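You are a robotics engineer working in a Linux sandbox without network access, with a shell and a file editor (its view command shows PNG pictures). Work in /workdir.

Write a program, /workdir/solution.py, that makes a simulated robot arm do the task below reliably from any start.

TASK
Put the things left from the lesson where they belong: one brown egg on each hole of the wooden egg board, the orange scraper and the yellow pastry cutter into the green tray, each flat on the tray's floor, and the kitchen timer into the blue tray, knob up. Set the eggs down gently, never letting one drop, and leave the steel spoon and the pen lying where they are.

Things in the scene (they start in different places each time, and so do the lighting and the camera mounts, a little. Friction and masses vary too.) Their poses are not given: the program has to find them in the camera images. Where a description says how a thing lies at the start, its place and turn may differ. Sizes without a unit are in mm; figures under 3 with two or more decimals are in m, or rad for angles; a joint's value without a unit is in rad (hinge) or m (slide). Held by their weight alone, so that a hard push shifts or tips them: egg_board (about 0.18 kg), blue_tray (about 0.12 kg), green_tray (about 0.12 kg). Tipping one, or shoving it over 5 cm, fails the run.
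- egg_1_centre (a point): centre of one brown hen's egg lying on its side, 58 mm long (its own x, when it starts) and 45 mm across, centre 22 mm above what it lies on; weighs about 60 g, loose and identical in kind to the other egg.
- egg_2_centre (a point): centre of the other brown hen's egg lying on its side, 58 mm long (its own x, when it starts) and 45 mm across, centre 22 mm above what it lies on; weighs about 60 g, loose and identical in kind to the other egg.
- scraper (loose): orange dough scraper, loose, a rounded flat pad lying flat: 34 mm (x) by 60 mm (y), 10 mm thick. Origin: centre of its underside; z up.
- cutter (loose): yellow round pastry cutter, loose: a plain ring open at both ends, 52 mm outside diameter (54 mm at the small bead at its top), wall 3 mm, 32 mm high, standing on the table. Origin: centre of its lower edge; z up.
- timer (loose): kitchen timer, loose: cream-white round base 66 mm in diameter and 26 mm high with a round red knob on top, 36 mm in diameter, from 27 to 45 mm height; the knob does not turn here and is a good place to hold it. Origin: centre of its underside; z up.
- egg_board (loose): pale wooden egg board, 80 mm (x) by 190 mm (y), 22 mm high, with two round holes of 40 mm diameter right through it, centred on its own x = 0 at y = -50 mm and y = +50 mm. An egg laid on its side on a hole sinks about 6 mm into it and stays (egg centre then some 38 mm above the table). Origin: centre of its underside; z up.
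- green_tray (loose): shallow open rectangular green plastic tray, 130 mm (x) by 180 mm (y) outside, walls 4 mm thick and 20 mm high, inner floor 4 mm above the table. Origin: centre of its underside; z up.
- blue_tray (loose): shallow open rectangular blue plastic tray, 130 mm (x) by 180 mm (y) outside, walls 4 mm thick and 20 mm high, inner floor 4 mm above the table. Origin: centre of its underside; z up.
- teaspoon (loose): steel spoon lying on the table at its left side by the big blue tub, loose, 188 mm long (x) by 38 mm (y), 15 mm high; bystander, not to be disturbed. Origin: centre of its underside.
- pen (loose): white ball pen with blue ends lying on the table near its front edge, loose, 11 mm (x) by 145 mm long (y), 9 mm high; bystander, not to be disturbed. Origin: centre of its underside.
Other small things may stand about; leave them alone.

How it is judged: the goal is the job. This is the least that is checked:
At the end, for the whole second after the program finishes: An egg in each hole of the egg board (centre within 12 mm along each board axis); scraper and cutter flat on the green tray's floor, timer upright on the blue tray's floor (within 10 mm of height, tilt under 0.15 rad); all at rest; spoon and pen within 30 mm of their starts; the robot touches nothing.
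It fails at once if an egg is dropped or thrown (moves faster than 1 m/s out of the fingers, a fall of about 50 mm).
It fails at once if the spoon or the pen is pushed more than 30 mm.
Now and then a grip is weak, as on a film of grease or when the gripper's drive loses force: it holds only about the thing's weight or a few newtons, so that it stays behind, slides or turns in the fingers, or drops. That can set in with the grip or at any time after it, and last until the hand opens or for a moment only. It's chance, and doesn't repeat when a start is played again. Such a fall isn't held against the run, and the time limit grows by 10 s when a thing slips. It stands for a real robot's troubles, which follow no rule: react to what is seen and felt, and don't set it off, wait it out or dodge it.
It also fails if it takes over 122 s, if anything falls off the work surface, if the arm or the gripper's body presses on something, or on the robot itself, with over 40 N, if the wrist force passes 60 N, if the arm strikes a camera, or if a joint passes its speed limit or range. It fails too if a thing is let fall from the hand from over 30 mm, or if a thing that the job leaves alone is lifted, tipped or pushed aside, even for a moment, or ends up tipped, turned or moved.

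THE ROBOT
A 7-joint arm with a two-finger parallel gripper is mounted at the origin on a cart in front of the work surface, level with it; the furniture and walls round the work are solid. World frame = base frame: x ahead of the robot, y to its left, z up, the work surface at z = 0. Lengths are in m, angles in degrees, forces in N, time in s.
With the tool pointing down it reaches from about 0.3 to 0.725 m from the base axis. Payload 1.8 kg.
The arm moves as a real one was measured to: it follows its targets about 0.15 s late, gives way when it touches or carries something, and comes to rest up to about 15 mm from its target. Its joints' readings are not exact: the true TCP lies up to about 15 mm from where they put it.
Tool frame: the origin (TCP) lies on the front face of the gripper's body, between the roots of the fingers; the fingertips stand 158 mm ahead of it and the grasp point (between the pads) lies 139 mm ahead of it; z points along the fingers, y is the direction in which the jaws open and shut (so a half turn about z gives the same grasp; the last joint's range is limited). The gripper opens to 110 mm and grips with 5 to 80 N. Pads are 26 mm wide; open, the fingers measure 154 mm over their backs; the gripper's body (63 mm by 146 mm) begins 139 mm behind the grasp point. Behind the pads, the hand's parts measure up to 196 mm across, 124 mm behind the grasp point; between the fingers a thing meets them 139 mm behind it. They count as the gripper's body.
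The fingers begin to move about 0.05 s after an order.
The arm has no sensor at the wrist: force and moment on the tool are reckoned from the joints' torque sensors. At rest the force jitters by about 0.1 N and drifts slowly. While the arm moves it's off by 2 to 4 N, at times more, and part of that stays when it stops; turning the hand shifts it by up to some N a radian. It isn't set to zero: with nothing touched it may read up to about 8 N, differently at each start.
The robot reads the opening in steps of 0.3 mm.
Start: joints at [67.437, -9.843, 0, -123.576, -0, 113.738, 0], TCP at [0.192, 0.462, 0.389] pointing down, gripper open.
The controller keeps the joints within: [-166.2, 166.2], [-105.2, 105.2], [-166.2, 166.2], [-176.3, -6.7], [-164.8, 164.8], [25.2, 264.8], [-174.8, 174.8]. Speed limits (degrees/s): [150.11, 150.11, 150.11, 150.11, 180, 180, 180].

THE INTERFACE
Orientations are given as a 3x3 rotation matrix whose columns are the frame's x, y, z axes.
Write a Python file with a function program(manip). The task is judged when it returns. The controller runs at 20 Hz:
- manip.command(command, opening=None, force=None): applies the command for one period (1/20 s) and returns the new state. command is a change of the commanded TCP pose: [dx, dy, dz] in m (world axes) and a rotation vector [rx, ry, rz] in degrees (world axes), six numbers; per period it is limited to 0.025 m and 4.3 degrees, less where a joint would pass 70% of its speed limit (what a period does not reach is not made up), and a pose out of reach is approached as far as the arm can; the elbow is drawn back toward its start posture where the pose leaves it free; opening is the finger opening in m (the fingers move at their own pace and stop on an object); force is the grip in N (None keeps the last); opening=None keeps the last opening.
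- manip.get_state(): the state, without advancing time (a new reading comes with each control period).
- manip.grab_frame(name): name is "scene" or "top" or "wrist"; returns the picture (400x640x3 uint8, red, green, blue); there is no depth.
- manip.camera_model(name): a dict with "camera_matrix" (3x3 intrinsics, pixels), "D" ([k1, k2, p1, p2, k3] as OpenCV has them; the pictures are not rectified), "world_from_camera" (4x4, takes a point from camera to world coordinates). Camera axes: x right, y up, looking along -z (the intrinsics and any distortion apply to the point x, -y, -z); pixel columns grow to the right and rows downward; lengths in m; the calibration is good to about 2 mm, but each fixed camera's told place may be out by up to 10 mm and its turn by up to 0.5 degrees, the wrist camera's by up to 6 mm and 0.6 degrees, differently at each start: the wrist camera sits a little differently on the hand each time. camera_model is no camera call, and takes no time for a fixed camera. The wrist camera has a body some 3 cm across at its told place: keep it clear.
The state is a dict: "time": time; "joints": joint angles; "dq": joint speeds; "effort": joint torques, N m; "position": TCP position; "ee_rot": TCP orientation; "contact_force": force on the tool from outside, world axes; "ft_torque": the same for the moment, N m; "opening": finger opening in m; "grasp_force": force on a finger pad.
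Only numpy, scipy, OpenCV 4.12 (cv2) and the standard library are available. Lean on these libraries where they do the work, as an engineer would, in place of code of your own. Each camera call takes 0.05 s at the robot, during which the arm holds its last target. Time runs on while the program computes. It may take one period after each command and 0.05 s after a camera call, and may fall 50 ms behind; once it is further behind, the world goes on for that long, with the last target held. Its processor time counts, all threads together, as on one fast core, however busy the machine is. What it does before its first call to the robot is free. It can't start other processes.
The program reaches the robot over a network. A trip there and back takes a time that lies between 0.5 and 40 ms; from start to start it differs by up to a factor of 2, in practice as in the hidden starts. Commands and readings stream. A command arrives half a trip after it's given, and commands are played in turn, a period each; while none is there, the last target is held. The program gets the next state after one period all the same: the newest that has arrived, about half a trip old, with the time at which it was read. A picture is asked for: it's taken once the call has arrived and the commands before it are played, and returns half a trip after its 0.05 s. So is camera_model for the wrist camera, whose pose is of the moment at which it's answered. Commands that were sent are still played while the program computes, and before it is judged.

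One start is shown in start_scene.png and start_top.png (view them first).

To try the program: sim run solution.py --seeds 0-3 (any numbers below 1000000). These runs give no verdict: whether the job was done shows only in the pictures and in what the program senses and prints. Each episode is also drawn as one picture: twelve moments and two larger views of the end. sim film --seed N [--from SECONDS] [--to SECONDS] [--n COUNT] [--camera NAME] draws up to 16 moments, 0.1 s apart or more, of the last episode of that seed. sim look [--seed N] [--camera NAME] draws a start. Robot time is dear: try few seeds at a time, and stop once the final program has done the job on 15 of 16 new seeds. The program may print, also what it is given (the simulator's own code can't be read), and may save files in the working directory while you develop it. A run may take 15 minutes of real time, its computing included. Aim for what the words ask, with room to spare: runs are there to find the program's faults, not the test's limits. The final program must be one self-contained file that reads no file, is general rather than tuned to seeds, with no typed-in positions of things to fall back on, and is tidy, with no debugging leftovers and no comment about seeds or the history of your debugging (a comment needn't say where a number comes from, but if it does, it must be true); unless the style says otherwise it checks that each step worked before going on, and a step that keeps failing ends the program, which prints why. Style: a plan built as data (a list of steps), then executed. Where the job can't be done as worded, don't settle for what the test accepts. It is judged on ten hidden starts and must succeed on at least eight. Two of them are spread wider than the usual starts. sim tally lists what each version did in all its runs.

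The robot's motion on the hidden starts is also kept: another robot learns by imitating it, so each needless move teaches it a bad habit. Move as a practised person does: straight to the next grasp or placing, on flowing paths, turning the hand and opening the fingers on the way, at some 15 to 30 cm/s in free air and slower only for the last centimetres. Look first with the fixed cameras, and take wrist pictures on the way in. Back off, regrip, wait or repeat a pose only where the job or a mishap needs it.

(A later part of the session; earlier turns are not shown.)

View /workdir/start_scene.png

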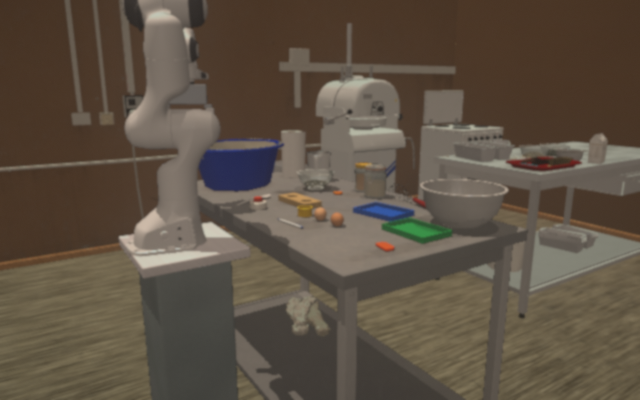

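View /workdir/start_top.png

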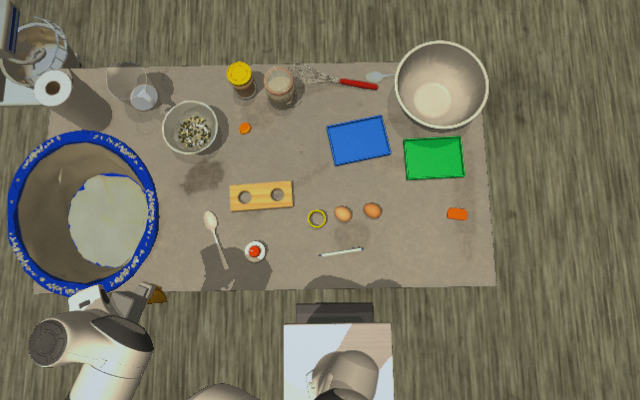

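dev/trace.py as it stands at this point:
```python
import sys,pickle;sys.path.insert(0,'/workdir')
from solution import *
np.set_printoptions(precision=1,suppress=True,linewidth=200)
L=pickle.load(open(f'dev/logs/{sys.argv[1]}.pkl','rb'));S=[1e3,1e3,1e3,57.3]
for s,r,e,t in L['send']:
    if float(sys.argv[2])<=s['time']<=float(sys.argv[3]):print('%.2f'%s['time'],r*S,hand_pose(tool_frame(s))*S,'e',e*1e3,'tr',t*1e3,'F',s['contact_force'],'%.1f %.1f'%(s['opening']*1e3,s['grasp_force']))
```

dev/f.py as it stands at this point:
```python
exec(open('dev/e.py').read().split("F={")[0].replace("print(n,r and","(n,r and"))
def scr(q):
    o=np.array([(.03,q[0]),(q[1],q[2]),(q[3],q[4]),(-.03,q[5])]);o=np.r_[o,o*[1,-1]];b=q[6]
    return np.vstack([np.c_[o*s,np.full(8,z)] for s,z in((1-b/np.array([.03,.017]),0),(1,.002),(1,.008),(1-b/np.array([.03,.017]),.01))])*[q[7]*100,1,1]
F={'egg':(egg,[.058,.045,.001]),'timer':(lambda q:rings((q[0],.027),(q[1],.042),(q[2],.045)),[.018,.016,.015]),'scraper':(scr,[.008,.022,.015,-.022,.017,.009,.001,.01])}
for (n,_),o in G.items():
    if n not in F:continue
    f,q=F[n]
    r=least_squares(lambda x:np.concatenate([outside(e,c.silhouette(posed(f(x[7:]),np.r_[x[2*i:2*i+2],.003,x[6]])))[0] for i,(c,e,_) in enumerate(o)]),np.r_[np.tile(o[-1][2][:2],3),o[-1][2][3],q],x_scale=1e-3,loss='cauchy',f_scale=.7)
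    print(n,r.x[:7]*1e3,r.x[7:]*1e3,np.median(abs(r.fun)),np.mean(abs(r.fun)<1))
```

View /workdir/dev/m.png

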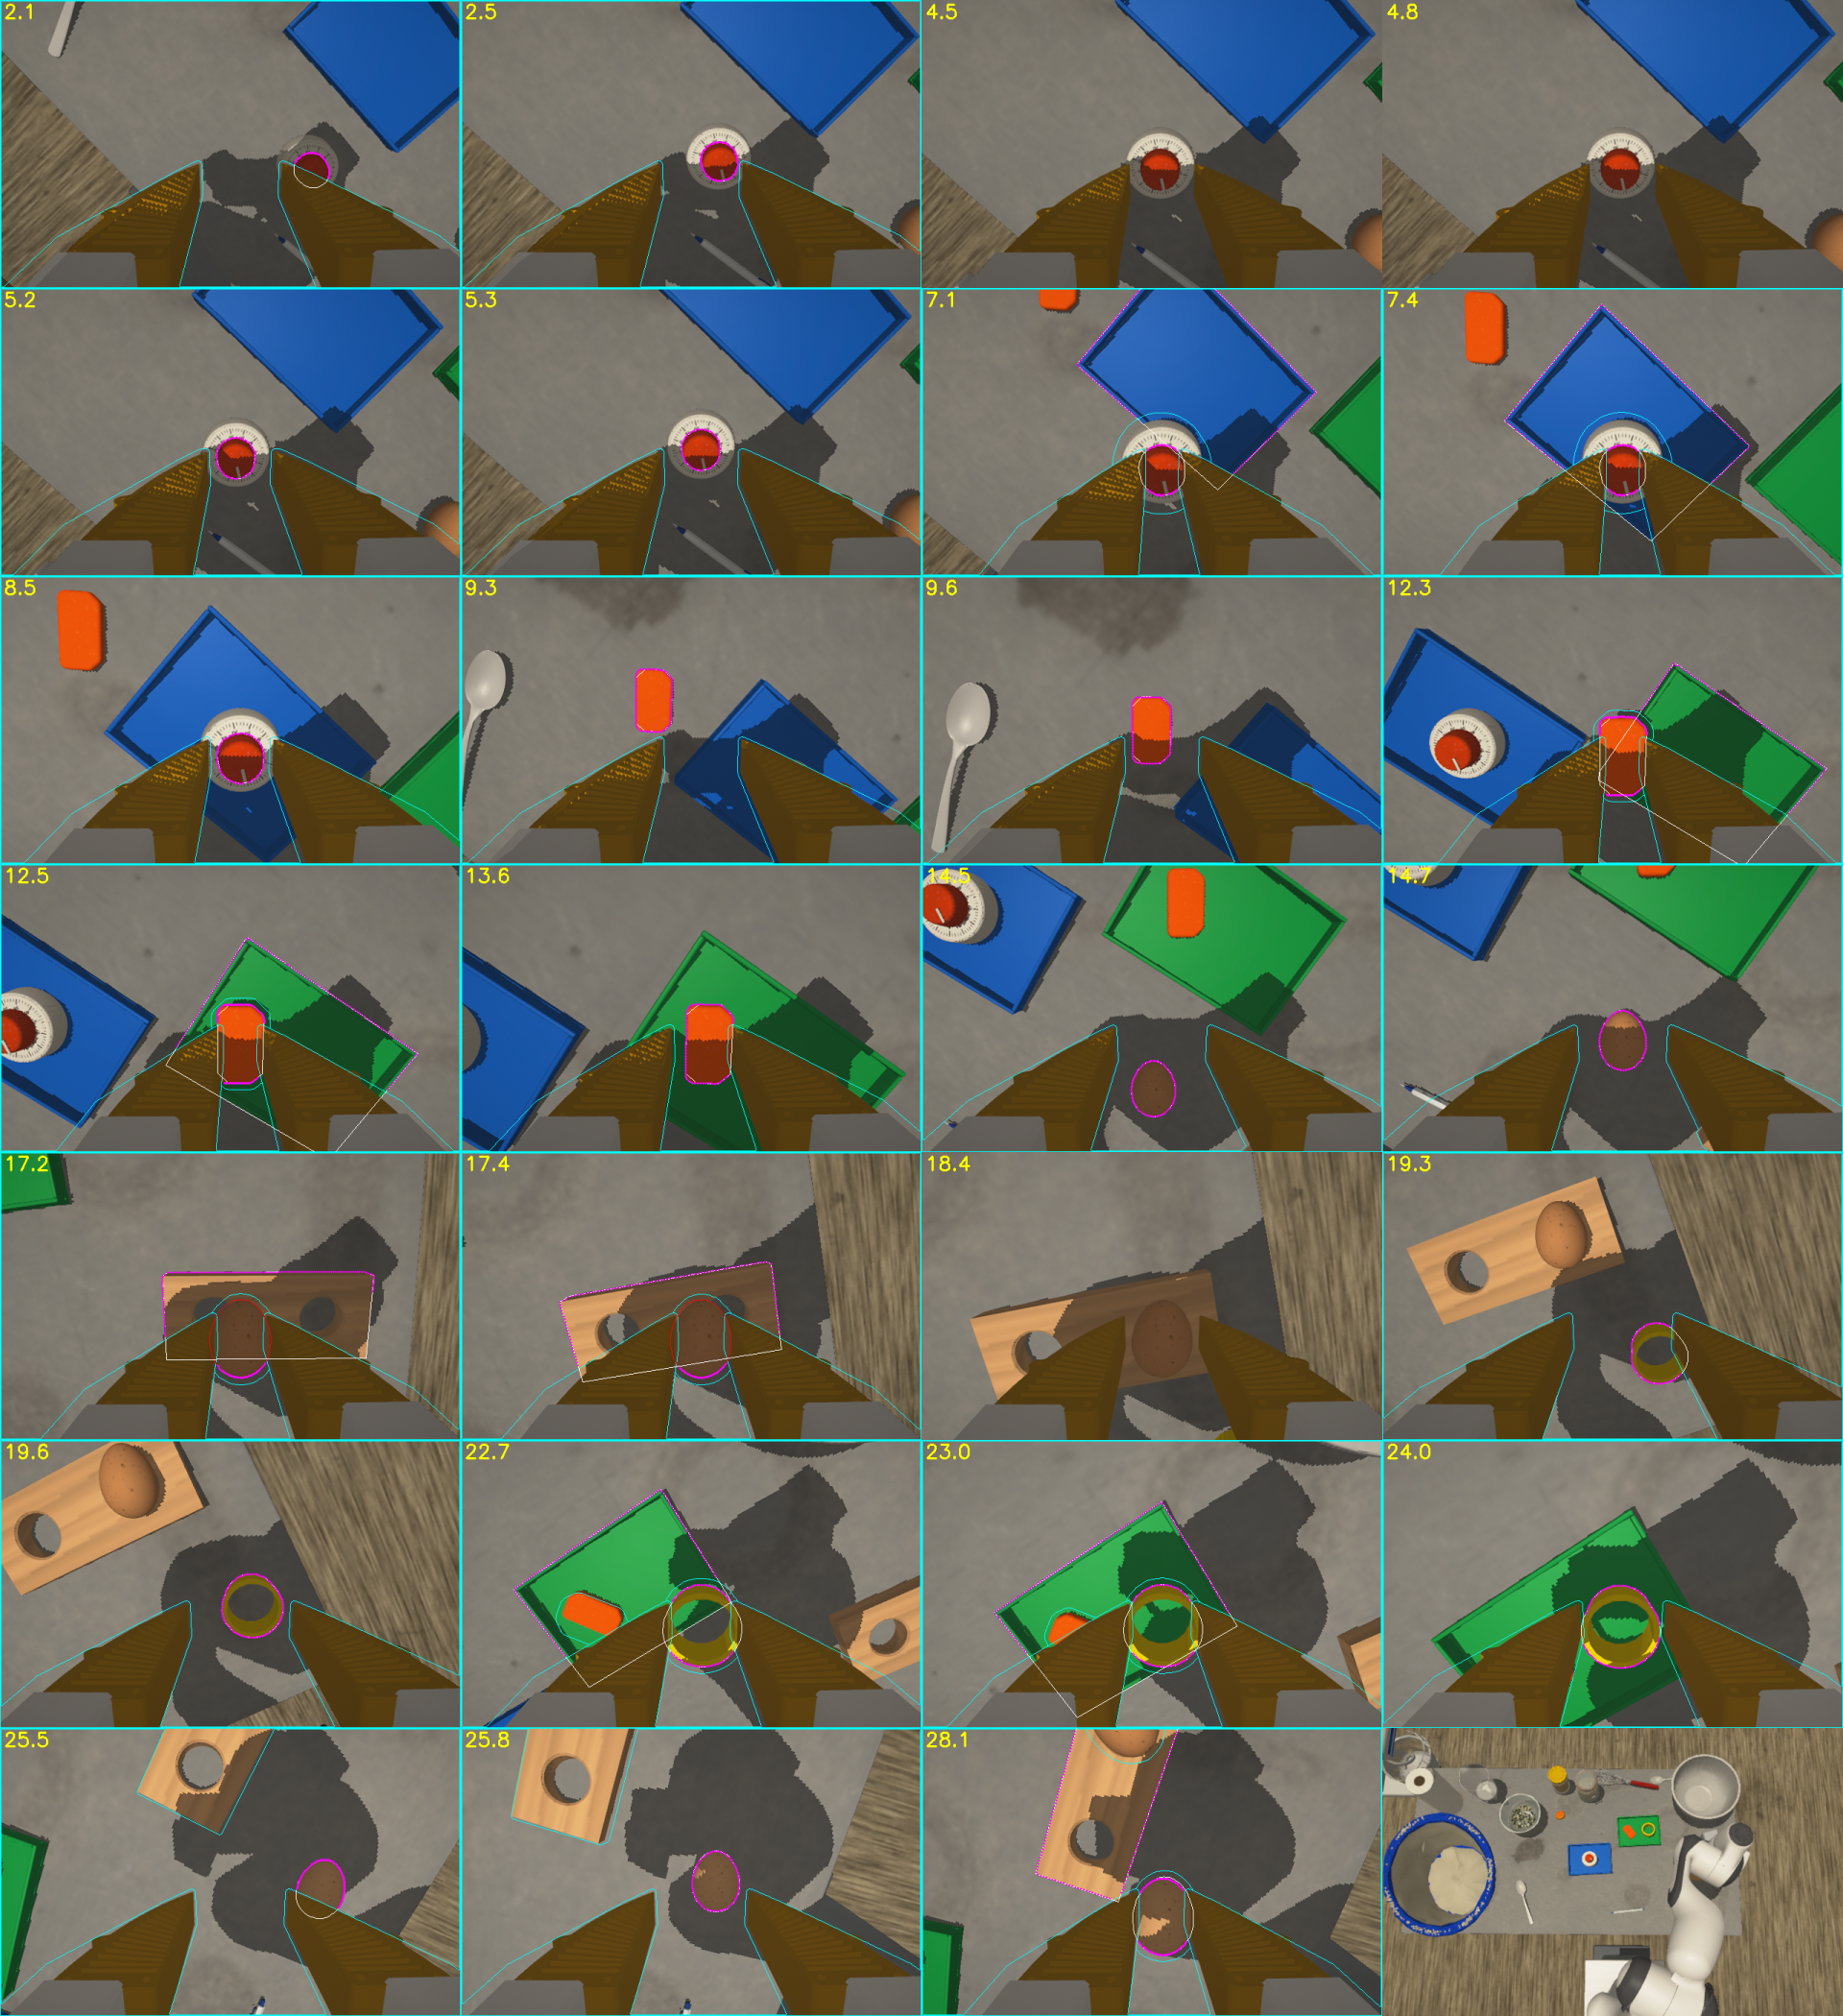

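```bash
cd /workdir; python3 dev/trace.py cd0c 10.1 10.8;echo; python3 dev/trace.py cd0c 13.05 13.8; echo; python3 dev/trace.py cd0c 25.5 27.3; echo; python3 dev/trace.py cd0c 28.4 29.4
python3 - <<'E'
s=open('/workdir/dev/f.py').read()
s=s[:s.index("def scr")]+'''def scr(q):
    o=np.array([(q[0],q[1]),(q[2],q[3]),(q[4],q[5]),(q[6],-q[3])]);o=np.r_[o,o*[-1,1]]
    return np.vstack([np.c_[o*s,np.full(8,z)] for s,z in((.95,0),(1,.002),(1,.008),(.95,.01))])
F={'scraper':(scr,[.03,.012,.025,.017,.03,-.008,.021])}
'''+s[s.index("for (n,_)"):]
exec(s)
E
```

View /workdir/pics/film_37_0.png

```text
10.11 [545.3 300.    4.3  40.3] [546.2 302.1   7.   40.5] e [-0.9 -2.1 -1.6] tr [0.1 1.6 1.5] F [ 5.2  0.9 -4.7] 60.0 0.0
10.16 [545.3 300.    4.2  40.3] [546.  302.    6.6  40.5] e [-0.9 -2.1 -2. ] tr [-0.   1.4  1.3] F [ 5.5  1.2 -4.9] 60.0 0.0
10.21 [545.3 300.    4.2  40.3] [545.9 301.9   6.3  40.5] e [-0.7 -2.  -2.1] tr [-0.1  1.2  1.1] F [ 5.8  0.9 -4.9] 60.0 0.0
10.26 [545.3 300.    4.2  40.3] [545.6 301.7   6.   40.5] e [-0.6 -2.  -2.1] tr [-0.2  1.   0.9] F [ 5.7  1.1 -4.4] 60.0 0.0
10.31 [545.3 300.    4.2  40.3] [544.8 301.4   5.4  40.5] e [-0.3 -1.8 -1.9] tr [-0.2  0.8  0.7] F [ 5.9  0.7 -4.9] 60.0 0.0
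10.36 [545.3 300.    4.2  40.3] [544.1 301.    4.9  40.5] e [ 0.5 -1.4 -1.3] tr [-0.2  0.8  0.7] F [ 6.1  1.  -4.3] 60.0 0.4
10.41 [545.3 300.    4.2  40.3] [544.1 300.9   4.8  40.5] e [ 1.2 -1.  -0.7] tr [-0.2  0.8  0.7] F [ 6.2  0.3 -3.8] 56.7 0.4
10.46 [545.3 300.    4.2  40.3] [544.1 300.9   4.8  40.5] e [ 1.2 -1.  -0.6] tr [-0.2  0.8  0.7] F [ 6.2  0.5 -4. ] 51.0 0.4
10.51 [545.3 300.    4.2  40.3] [544.1 300.9   4.8  40.5] e [ 1.2 -0.9 -0.6] tr [-0.2  0.8  0.7] F [ 6.3  0.8 -4.1] 44.7 0.3
10.56 [545.3 300.    4.2  40.3] [544.1 300.9   4.8  40.5] e [ 1.2 -0.9 -0.6] tr [-0.2  0.8  0.7] F [ 5.8  0.9 -4.3] 37.8 0.3
10.61 [545.3 300.    4.2  40.3] [544.1 300.9   4.8  40.5] e [ 1.2 -0.9 -0.6] tr [-0.2  0.8  0.7] F [ 5.9  0.9 -4.4] 30.3 21.4
10.66 [545.3 300.    4.2  40.3] [544.1 300.9   4.8  40.5] e [ 1.2 -0.9 -0.6] tr [-0.2  0.8  0.7] F [ 6.1  0.8 -4.3] 30.0 20.0
10.71 [545.3 300.    6.3  40.3] [544.1 300.9   4.8  40.5] e [ 1.2 -0.9 -0.6] tr [-0.1  0.7  0.7] F [ 5.9  0.9 -4.4] 30.0 20.0
10.76 [545.3 300.    8.9  40.3] [544.1 300.9   4.8  40.5] e [ 1.2 -0.9 -0.6] tr [0.  0.6 0.6] F [ 5.8  0.7 -4.4] 30.0 20.0

13.09 [684.7 -21.6  10.8  37.5] [684.7 -22.8  14.4  37.2] e [-0.3  1.7 -2. ] tr [ 0.8 -0.6  0.9] F [ 7.1  2.  -5.4] 30.0 20.0
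13.14 [684.7 -21.6   9.3  37.5] [684.4 -22.3  12.4  37.2] e [ 0.   1.2 -1.7] tr [ 0.8 -0.5  0.8] F [ 7.1  1.7 -5.6] 30.0 20.0
13.19 [684.7 -21.7   7.8  37.5] [684.3 -21.8  10.3  37.2] e [ 0.3  0.6 -1.1] tr [ 0.8 -0.4  0.7] F [ 7.   2.1 -5.5] 30.0 20.0
13.24 [684.7 -21.7   6.3  37.5] [684.3 -21.6   9.   37.2] e [ 0.4  0.1 -0.5] tr [ 0.9 -0.4  0.6] F [3.7 1.3 5. ] 30.0 20.6
13.29 [684.7 -21.7   9.   37.5] [684.5 -21.7   9.2  37.2] e [ 0.4 -0.1  0. ] tr [ 0.9 -0.4  0. ] F [5.2 1.8 1.1] 30.0 20.6
13.34 [684.7 -21.7   9.   37.5] [684.5 -21.6   9.1  37.2] e [ 0.2  0.  -0.2] tr [ 0.9 -0.4  0. ] F [ 5.8  1.5 -1.2] 32.1 4.2
13.39 [684.7 -21.7   9.   37.5] [684.5 -21.3   9.1  37.2] e [ 0.2 -0.1 -0.2] tr [ 0.9 -0.4  0. ] F [ 6.   1.6 -4.4] 36.0 0.8
13.44 [684.7 -21.7   9.   37.5] [684.5 -20.8   9.1  37.3] e [ 0.2 -0.4 -0.1] tr [ 0.9 -0.4  0. ] F [ 6.3  2.1 -3.8] 40.2 0.8
13.49 [684.7 -21.7   9.   37.5] [684.5 -20.3   9.   37.3] e [ 0.2 -0.9 -0.1] tr [ 0.9 -0.4  0. ] F [ 5.8  2.2 -4. ] 44.4 1.0
13.61 [684.7 -21.7  11.2  37.5] [684.5 -19.8   9.   37.3] e [ 0.2 -1.3 -0. ] tr [ 0.9 -0.6 -0. ] F [ 5.5  2.3 -3.4] 47.7 1.0
13.66 [684.7 -21.7  13.7  37.5] [684.5 -19.8   9.   37.3] e [ 0.2 -1.8  0.9] tr [ 0.9 -0.7  0.1] F [ 5.3  2.1 -3.8] 48.0 1.1
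13.71 [684.7 -21.7  18.1  37.5] [685.3 -19.9  10.   37.3] e [ 0.2 -1.8  1.8] tr [ 0.9 -0.9  0.3] F [ 5.3  1.6 -7.4] 48.0 0.1
13.76 [684.5 -21.8  24.1  37.5] [687.4 -20.6  13.2  37.4] e [-0.6 -1.7  2.8] tr [ 0.9 -1.   0.4] F [ 6.5  1.9 -8.5] 48.0 0.0

25.53 [ 410.4 -216.8   86.   -71.8] [ 420.2 -211.7   86.6  -69.9] e [ 1.9 -0.8  0.9] tr [ 0.1 -0.2  0.3] F [  3.4 -12.8  -5.3] 71.1 0.0
25.58 [ 401.4 -220.2   84.5  -73.4] [ 409.1 -215.7   86.   -71.4] e [4.3 0.3 0.5] tr [ 0.2 -0.2  0.3] F [  3.8 -13.4  -6.3] 71.1 0.0
25.63 [ 393.3 -223.2   82.4  -74.7] [ 400.6 -218.2   85.5  -72.8] e [4.8 0.2 0.2] tr [ 0.3 -0.2  0.3] F [  4.1 -12.8  -5.1] 71.1 0.0
25.68 [ 386.2 -225.9   79.6  -75.6] [ 393.1 -220.1   84.   -74.3] e [ 3.7 -0.9 -0.5] tr [ 0.5 -0.2  0.2] F [  4.  -12.7  -4.7] 71.1 0.0
25.73 [ 380.3 -228.1   76.2  -76.3] [ 386.3 -221.8   81.5  -75.5] e [ 2.9 -2.1 -0.9] tr [ 0.7 -0.3  0.2] F [  3.8 -12.1  -3.8] 71.1 0.0
25.85 [ 372.5 -231.3   65.7  -76.4] [ 374.  -225.2   71.8  -77. ] e [ 2.2 -3.2 -1. ] tr [ 0.9 -0.7  0.1] F [  3.3 -13.   -5.7] 71.1 0.0
25.90 [ 371.6 -231.8   60.9  -76.1] [ 370.1 -225.9   67.6  -77.3] e [ 2.9 -4.3 -0.2] tr [ 1.2 -1.1  0. ] F [  2.  -12.8  -6.5] 71.1 0.0
25.95 [ 371.4 -232.1   58.5  -75.7] [ 368.7 -226.4   64.2  -77.2] e [ 3.5 -4.9 -0.4] tr [ 1.5 -1.6  0. ] F [  2.7 -12.4  -4.6] 71.1 0.0
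26.00 [ 371.2 -232.3   57.3  -75.3] [ 369.6 -227.3   60.8  -76.5] e [ 3.2 -5.2 -1.7] tr [ 1.8 -2.1 -0.2] F [  3.7 -12.   -3.8] 71.1 0.0
26.05 [ 371.2 -232.4   56.7  -75.1] [ 370.4 -228.2   56.9  -75.9] e [ 1.8 -4.7 -1.5] tr [ 2.  -2.5 -0.3] F [  4.4 -12.   -4.2] 71.1 0.0
26.10 [ 371.1 -232.5   54.1  -74.9] [ 370.3 -229.    53.3  -75.4] e [ 0.9 -4.   0.8] tr [ 2.1 -2.9 -0.2] F [  4.3 -12.3  -5.1] 71.1 0.0
26.15 [ 371.1 -232.6   50.5  -74.7] [ 370.3 -229.8   50.8  -75. ] e [ 0.9 -3.3  3.6] tr [ 2.2 -3.3  0.1] F [  4.1 -12.7  -5.7] 71.1 0.0
26.20 [ 371.  -232.6   46.5  -74.6] [ 370.8 -230.6   49.1  -74.8] e [ 0.8 -2.7  4.1] tr [ 2.3 -3.5  0.5] F [  4.2 -13.1  -4.8] 71.1 0.0
26.25 [ 371.  -232.7   42.2  -74.6] [ 371.7 -231.1   47.1  -74.7] e [ 0.3 -1.9  2.5] tr [ 2.3 -3.7  0.8] F [  4.1 -12.7  -4.7] 71.1 0.0
26.30 [ 371.  -232.7   37.8  -74.5] [ 372.2 -231.4   44.3  -74.6] e [-0.6 -1.5  0.7] tr [ 2.2 -3.9  0.9] F [  4.1 -12.6  -5.6] 71.1 0.0
26.35 [ 371.  -232.7   33.4  -74.5] [ 372.6 -231.8   40.7  -74.6] e [-1.2 -1.2 -0.7] tr [ 2.1 -4.   0.8] F [  4.1 -12.9  -5.5] 71.1 0.0
26.40 [ 371.  -232.7   29.1  -74.5] [ 372.7 -232.2   36.5  -74.6] e [-1.5 -0.9 -1.4] tr [ 2.  -4.1  0.7] F [  3.3 -13.   -5.5] 71.1 0.0
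26.45 [ 371.  -232.7   25.1  -74.5] [ 372.8 -232.7   31.7  -74.6] e [-1.7 -0.5 -1.6] tr [ 1.8 -4.1  0.5] F [  3.7 -13.3  -5.6] 71.1 0.0
26.50 [ 371.  -232.7   21.9  -74.5] [ 372.8 -233.2   26.9  -74.6] e [-1.8 -0.  -1.2] tr [ 1.6 -4.1  0.4] F [  3.2 -13.1  -5.5] 71.1 0.0
26.55 [ 371.  -232.7   19.3  -74.5] [ 373.  -233.7   22.4  -74.6] e [-1.8  0.5 -0.4] tr [ 1.4 -4.1  0.3] F [  3.5 -13.1  -6.5] 71.1 0.0
26.60 [ 371.  -232.7   17.8  -74.5] [ 373.2 -234.3   18.7  -74.6] e [-2.   1.   0.6] tr [ 1.2 -4.   0.4] F [  3.3 -13.5  -6.8] 71.1 0.0
26.65 [ 371.  -232.7   16.7  -74.5] [ 373.3 -234.9   16.   -74.6] e [-2.2  1.6  1.5] tr [ 1.  -3.8  0.5] F [  3.4 -13.4  -7. ] 71.1 0.0
26.70 [ 371.  -232.7   16.2  -74.5] [ 373.3 -235.2   14.3  -74.6] e [-2.3  2.2  2.2] tr [ 0.8 -3.6  0.8] F [  3.3 -13.2  -6.9] 71.1 0.0
26.75 [ 371.  -232.7   16.   -74.5] [ 373.  -235.3   13.5  -74.7] e [-2.2  2.5  2.7] tr [ 0.6 -3.3  1. ] F [  3.6 -13.5  -6.9] 71.1 0.0
26.80 [ 371.  -232.7   16.   -74.5] [ 372.9 -235.4   13.4  -74.7] e [-2.   2.6  2.8] tr [ 0.4 -3.1  1.3] F [  3.6 -13.6  -6.1] 71.1 0.0
26.85 [ 371.  -232.7   16.   -74.5] [ 372.8 -235.3   13.4  -74.7] e [-1.9  2.7  2.6] tr [ 0.2 -2.8  1.6] F [  3.6 -13.7  -6.4] 71.1 0.0
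26.90 [ 371.  -232.7   16.   -74.5] [ 372.6 -235.    13.4  -74.7] e [-1.8  2.6  2.5] tr [-0.  -2.6  1.8] F [  3.5 -13.8  -6.6] 71.1 0.0
26.95 [ 371.  -232.7   16.   -74.5] [ 372.4 -234.6   13.6  -74.6] e [-1.6  2.3  2.5] tr [-0.  -2.6  1.8] F [  3.5 -13.6  -6.8] 71.1 0.0
27.00 [ 371.  -232.7   16.   -74.5] [ 372.2 -234.2   14.   -74.6] e [-1.3  1.9  2.3] tr [-0.  -2.6  1.8] F [  3.3 -13.1  -6.5] 67.8 0.0
27.05 [ 371.  -232.7   16.   -74.5] [ 372.3 -234.    14.3  -74.6] e [-1.2  1.5  2. ] tr [-0.  -2.6  1.8] F [  3.9 -13.4  -6.3] 62.1 0.0
27.10 [ 371.  -232.7   16.   -74.5] [ 372.4 -234.    14.3  -74.6] e [-1.3  1.3  1.7] tr [-0.  -2.6  1.8] F [  3.7 -13.2  -7.4] 55.8 0.0
27.15 [ 371.  -232.7   16.   -74.5] [ 372.3 -234.    14.3  -74.6] e [-1.4  1.3  1.7] tr [-0.  -2.6  1.8] F [  3.9 -13.4  -6.7] 48.9 0.0
27.20 [ 371.  -232.7   16.   -74.5] [ 372.3 -234.1   14.3  -74.6] e [-1.3  1.3  1.7] tr [-0.  -2.6  1.8] F [  4.2 -12.8  -7. ] 40.2 4.8
27.25 [ 371.  -232.7   16.   -74.5] [ 372.3 -234.2   14.3  -74.6] e [-1.3  1.4  1.7] tr [-0.  -2.6  1.8] F [  4.2 -13.2  -6.9] 38.4 14.0
27.30 [ 371.  -232.7   16.   -74.5] [ 372.3 -234.2   14.3  -74.6] e [-1.3  1.5  1.7] tr [-0.  -2.6  1.8] F [  4.  -13.1  -6.8] 38.4 14.0

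28.43 [ 517.8 -290.1   61.2  -75. ] [ 512.6 -289.5   62.5  -74.8] e [0.4 1.7 4.9] tr [-0.5 -0.5  2.4] F [  5.4 -12.3  -5.7] 38.4 14.0
28.48 [ 518.9 -290.2   56.8  -75. ] [ 517.3 -291.    59.9  -74.7] e [-0.7  1.6  3.7] tr [-0.6 -0.4  2.8] F [  5.8 -12.6  -6.4] 38.4 14.0
28.52 [ 519.3 -290.1   52.5  -75. ] [ 519.4 -291.5   56.4  -74.7] e [-1.   1.4  2.6] tr [-0.7 -0.2  3.1] F [  6.8 -13.3  -5.7] 38.4 14.0
28.57 [ 519.2 -289.9   48.4  -75. ] [ 519.1 -291.1   52.1  -74.7] e [-0.9  1.3  1.9] tr [-0.7 -0.1  3.2] F [  6.  -13.1  -7. ] 38.4 14.0
28.62 [ 519.1 -289.7   44.8  -75. ] [ 518.5 -290.6   48.2  -74.7] e [0.  1.  1.8] tr [-0.7  0.   3.4] F [  5.7 -12.4  -7.5] 38.4 14.0
28.68 [ 519.  -289.5   41.9  -75. ] [ 518.1 -290.1   45.   -74.6] e [0.7 0.7 1.5] tr [-0.7  0.1  3.6] F [  5.6 -11.7  -7.4] 38.4 14.0
28.73 [ 519.  -289.4   39.6  -75. ] [ 517.9 -289.5   42.7  -74.6] e [1.  0.4 1. ] tr [-0.6  0.1  3.7] F [  5.5 -11.4  -7.2] 38.4 14.0
28.77 [ 518.9 -289.3   37.9  -75. ] [ 517.8 -289.    41.3  -74.6] e [ 1.2 -0.1  0.1] tr [-0.5  0.1  3.7] F [  5.5 -11.1  -7. ] 38.4 14.0
28.82 [ 518.9 -289.3   36.3  -75. ] [ 517.7 -288.7   40.3  -74.6] e [ 1.2 -0.4 -0.9] tr [-0.3  0.1  3.6] F [  5.  -11.   -6.8] 38.4 14.0
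28.88 [ 518.9 -289.2   34.8  -75. ] [ 517.3 -288.4   39.3  -74.5] e [ 1.3 -0.7 -1.8] tr [-0.2 -0.   3.4] F [  5.1 -11.2  -6.4] 38.4 14.0
28.93 [ 518.9 -289.2   33.3  -75. ] [ 516.8 -288.2   38.1  -74.5] e [ 1.6 -0.9 -2.5] tr [-0.  -0.1  3.2] F [  5.1 -11.5  -6. ] 38.4 14.0
28.98 [ 518.9 -289.2   31.8  -75. ] [ 516.6 -288.    36.7  -74.5] e [ 2.  -1.1 -2.9] tr [ 0.2 -0.2  2.9] F [  4.7 -11.8  -3.8] 38.4 14.0
29.02 [ 518.9 -289.2   36.7  -75. ] [ 517.  -288.5   35.9  -74.6] e [ 2.3 -1.1  0. ] tr [ 0.2 -0.2  0. ] F [  4.3 -12.3  -1.6] 38.4 14.0
29.07 [ 518.9 -289.2   36.7  -75. ] [ 517.2 -289.    35.5  -74.6] e [ 1.8 -0.7  0.8] tr [ 0.2 -0.2  0. ] F [  5.7 -12.7  -4.5] 41.1 2.1
29.12 [ 518.9 -289.2   36.7  -75. ] [ 517.1 -289.1   35.2  -74.6] e [ 1.6 -0.2  1.2] tr [ 0.2 -0.2  0. ] F [  4.6 -11.9  -6.4] 45.0 0.0
29.18 [ 518.9 -289.2   36.7  -75. ] [ 517.2 -289.    35.2  -74.6] e [ 1.8 -0.1  1.5] tr [ 0.2 -0.2  0. ] F [  4.9 -12.1  -5.5] 49.8 0.0
29.23 [ 518.9 -289.2   36.7  -75. ] [ 517.3 -288.8   35.2  -74.6] e [ 1.7 -0.2  1.5] tr [ 0.2 -0.2  0. ] F [  4.6 -12.1  -6.2] 54.9 0.0
29.27 [ 518.9 -289.2   36.7  -75. ] [ 517.4 -288.5   35.2  -74.5] e [ 1.5 -0.4  1.5] tr [ 0.2 -0.2  0. ] F [  5.  -12.1  -6. ] 57.6 0.0
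29.39 [ 518.9 -289.2   38.9  -75. ] [ 517.6 -288.2   35.2  -74.5] e [ 1.4 -0.7  1.5] tr [ 0.3 -0.3  0.1] F [  4.7 -12.   -6.5] 58.8 0.0
scraper [544.6  301.47 545.69 301.7  545.18 300.8  703.91] [29.7  13.08 26.   16.76 29.75 -7.98 21.64] 0.15537099247053732 1.0
```

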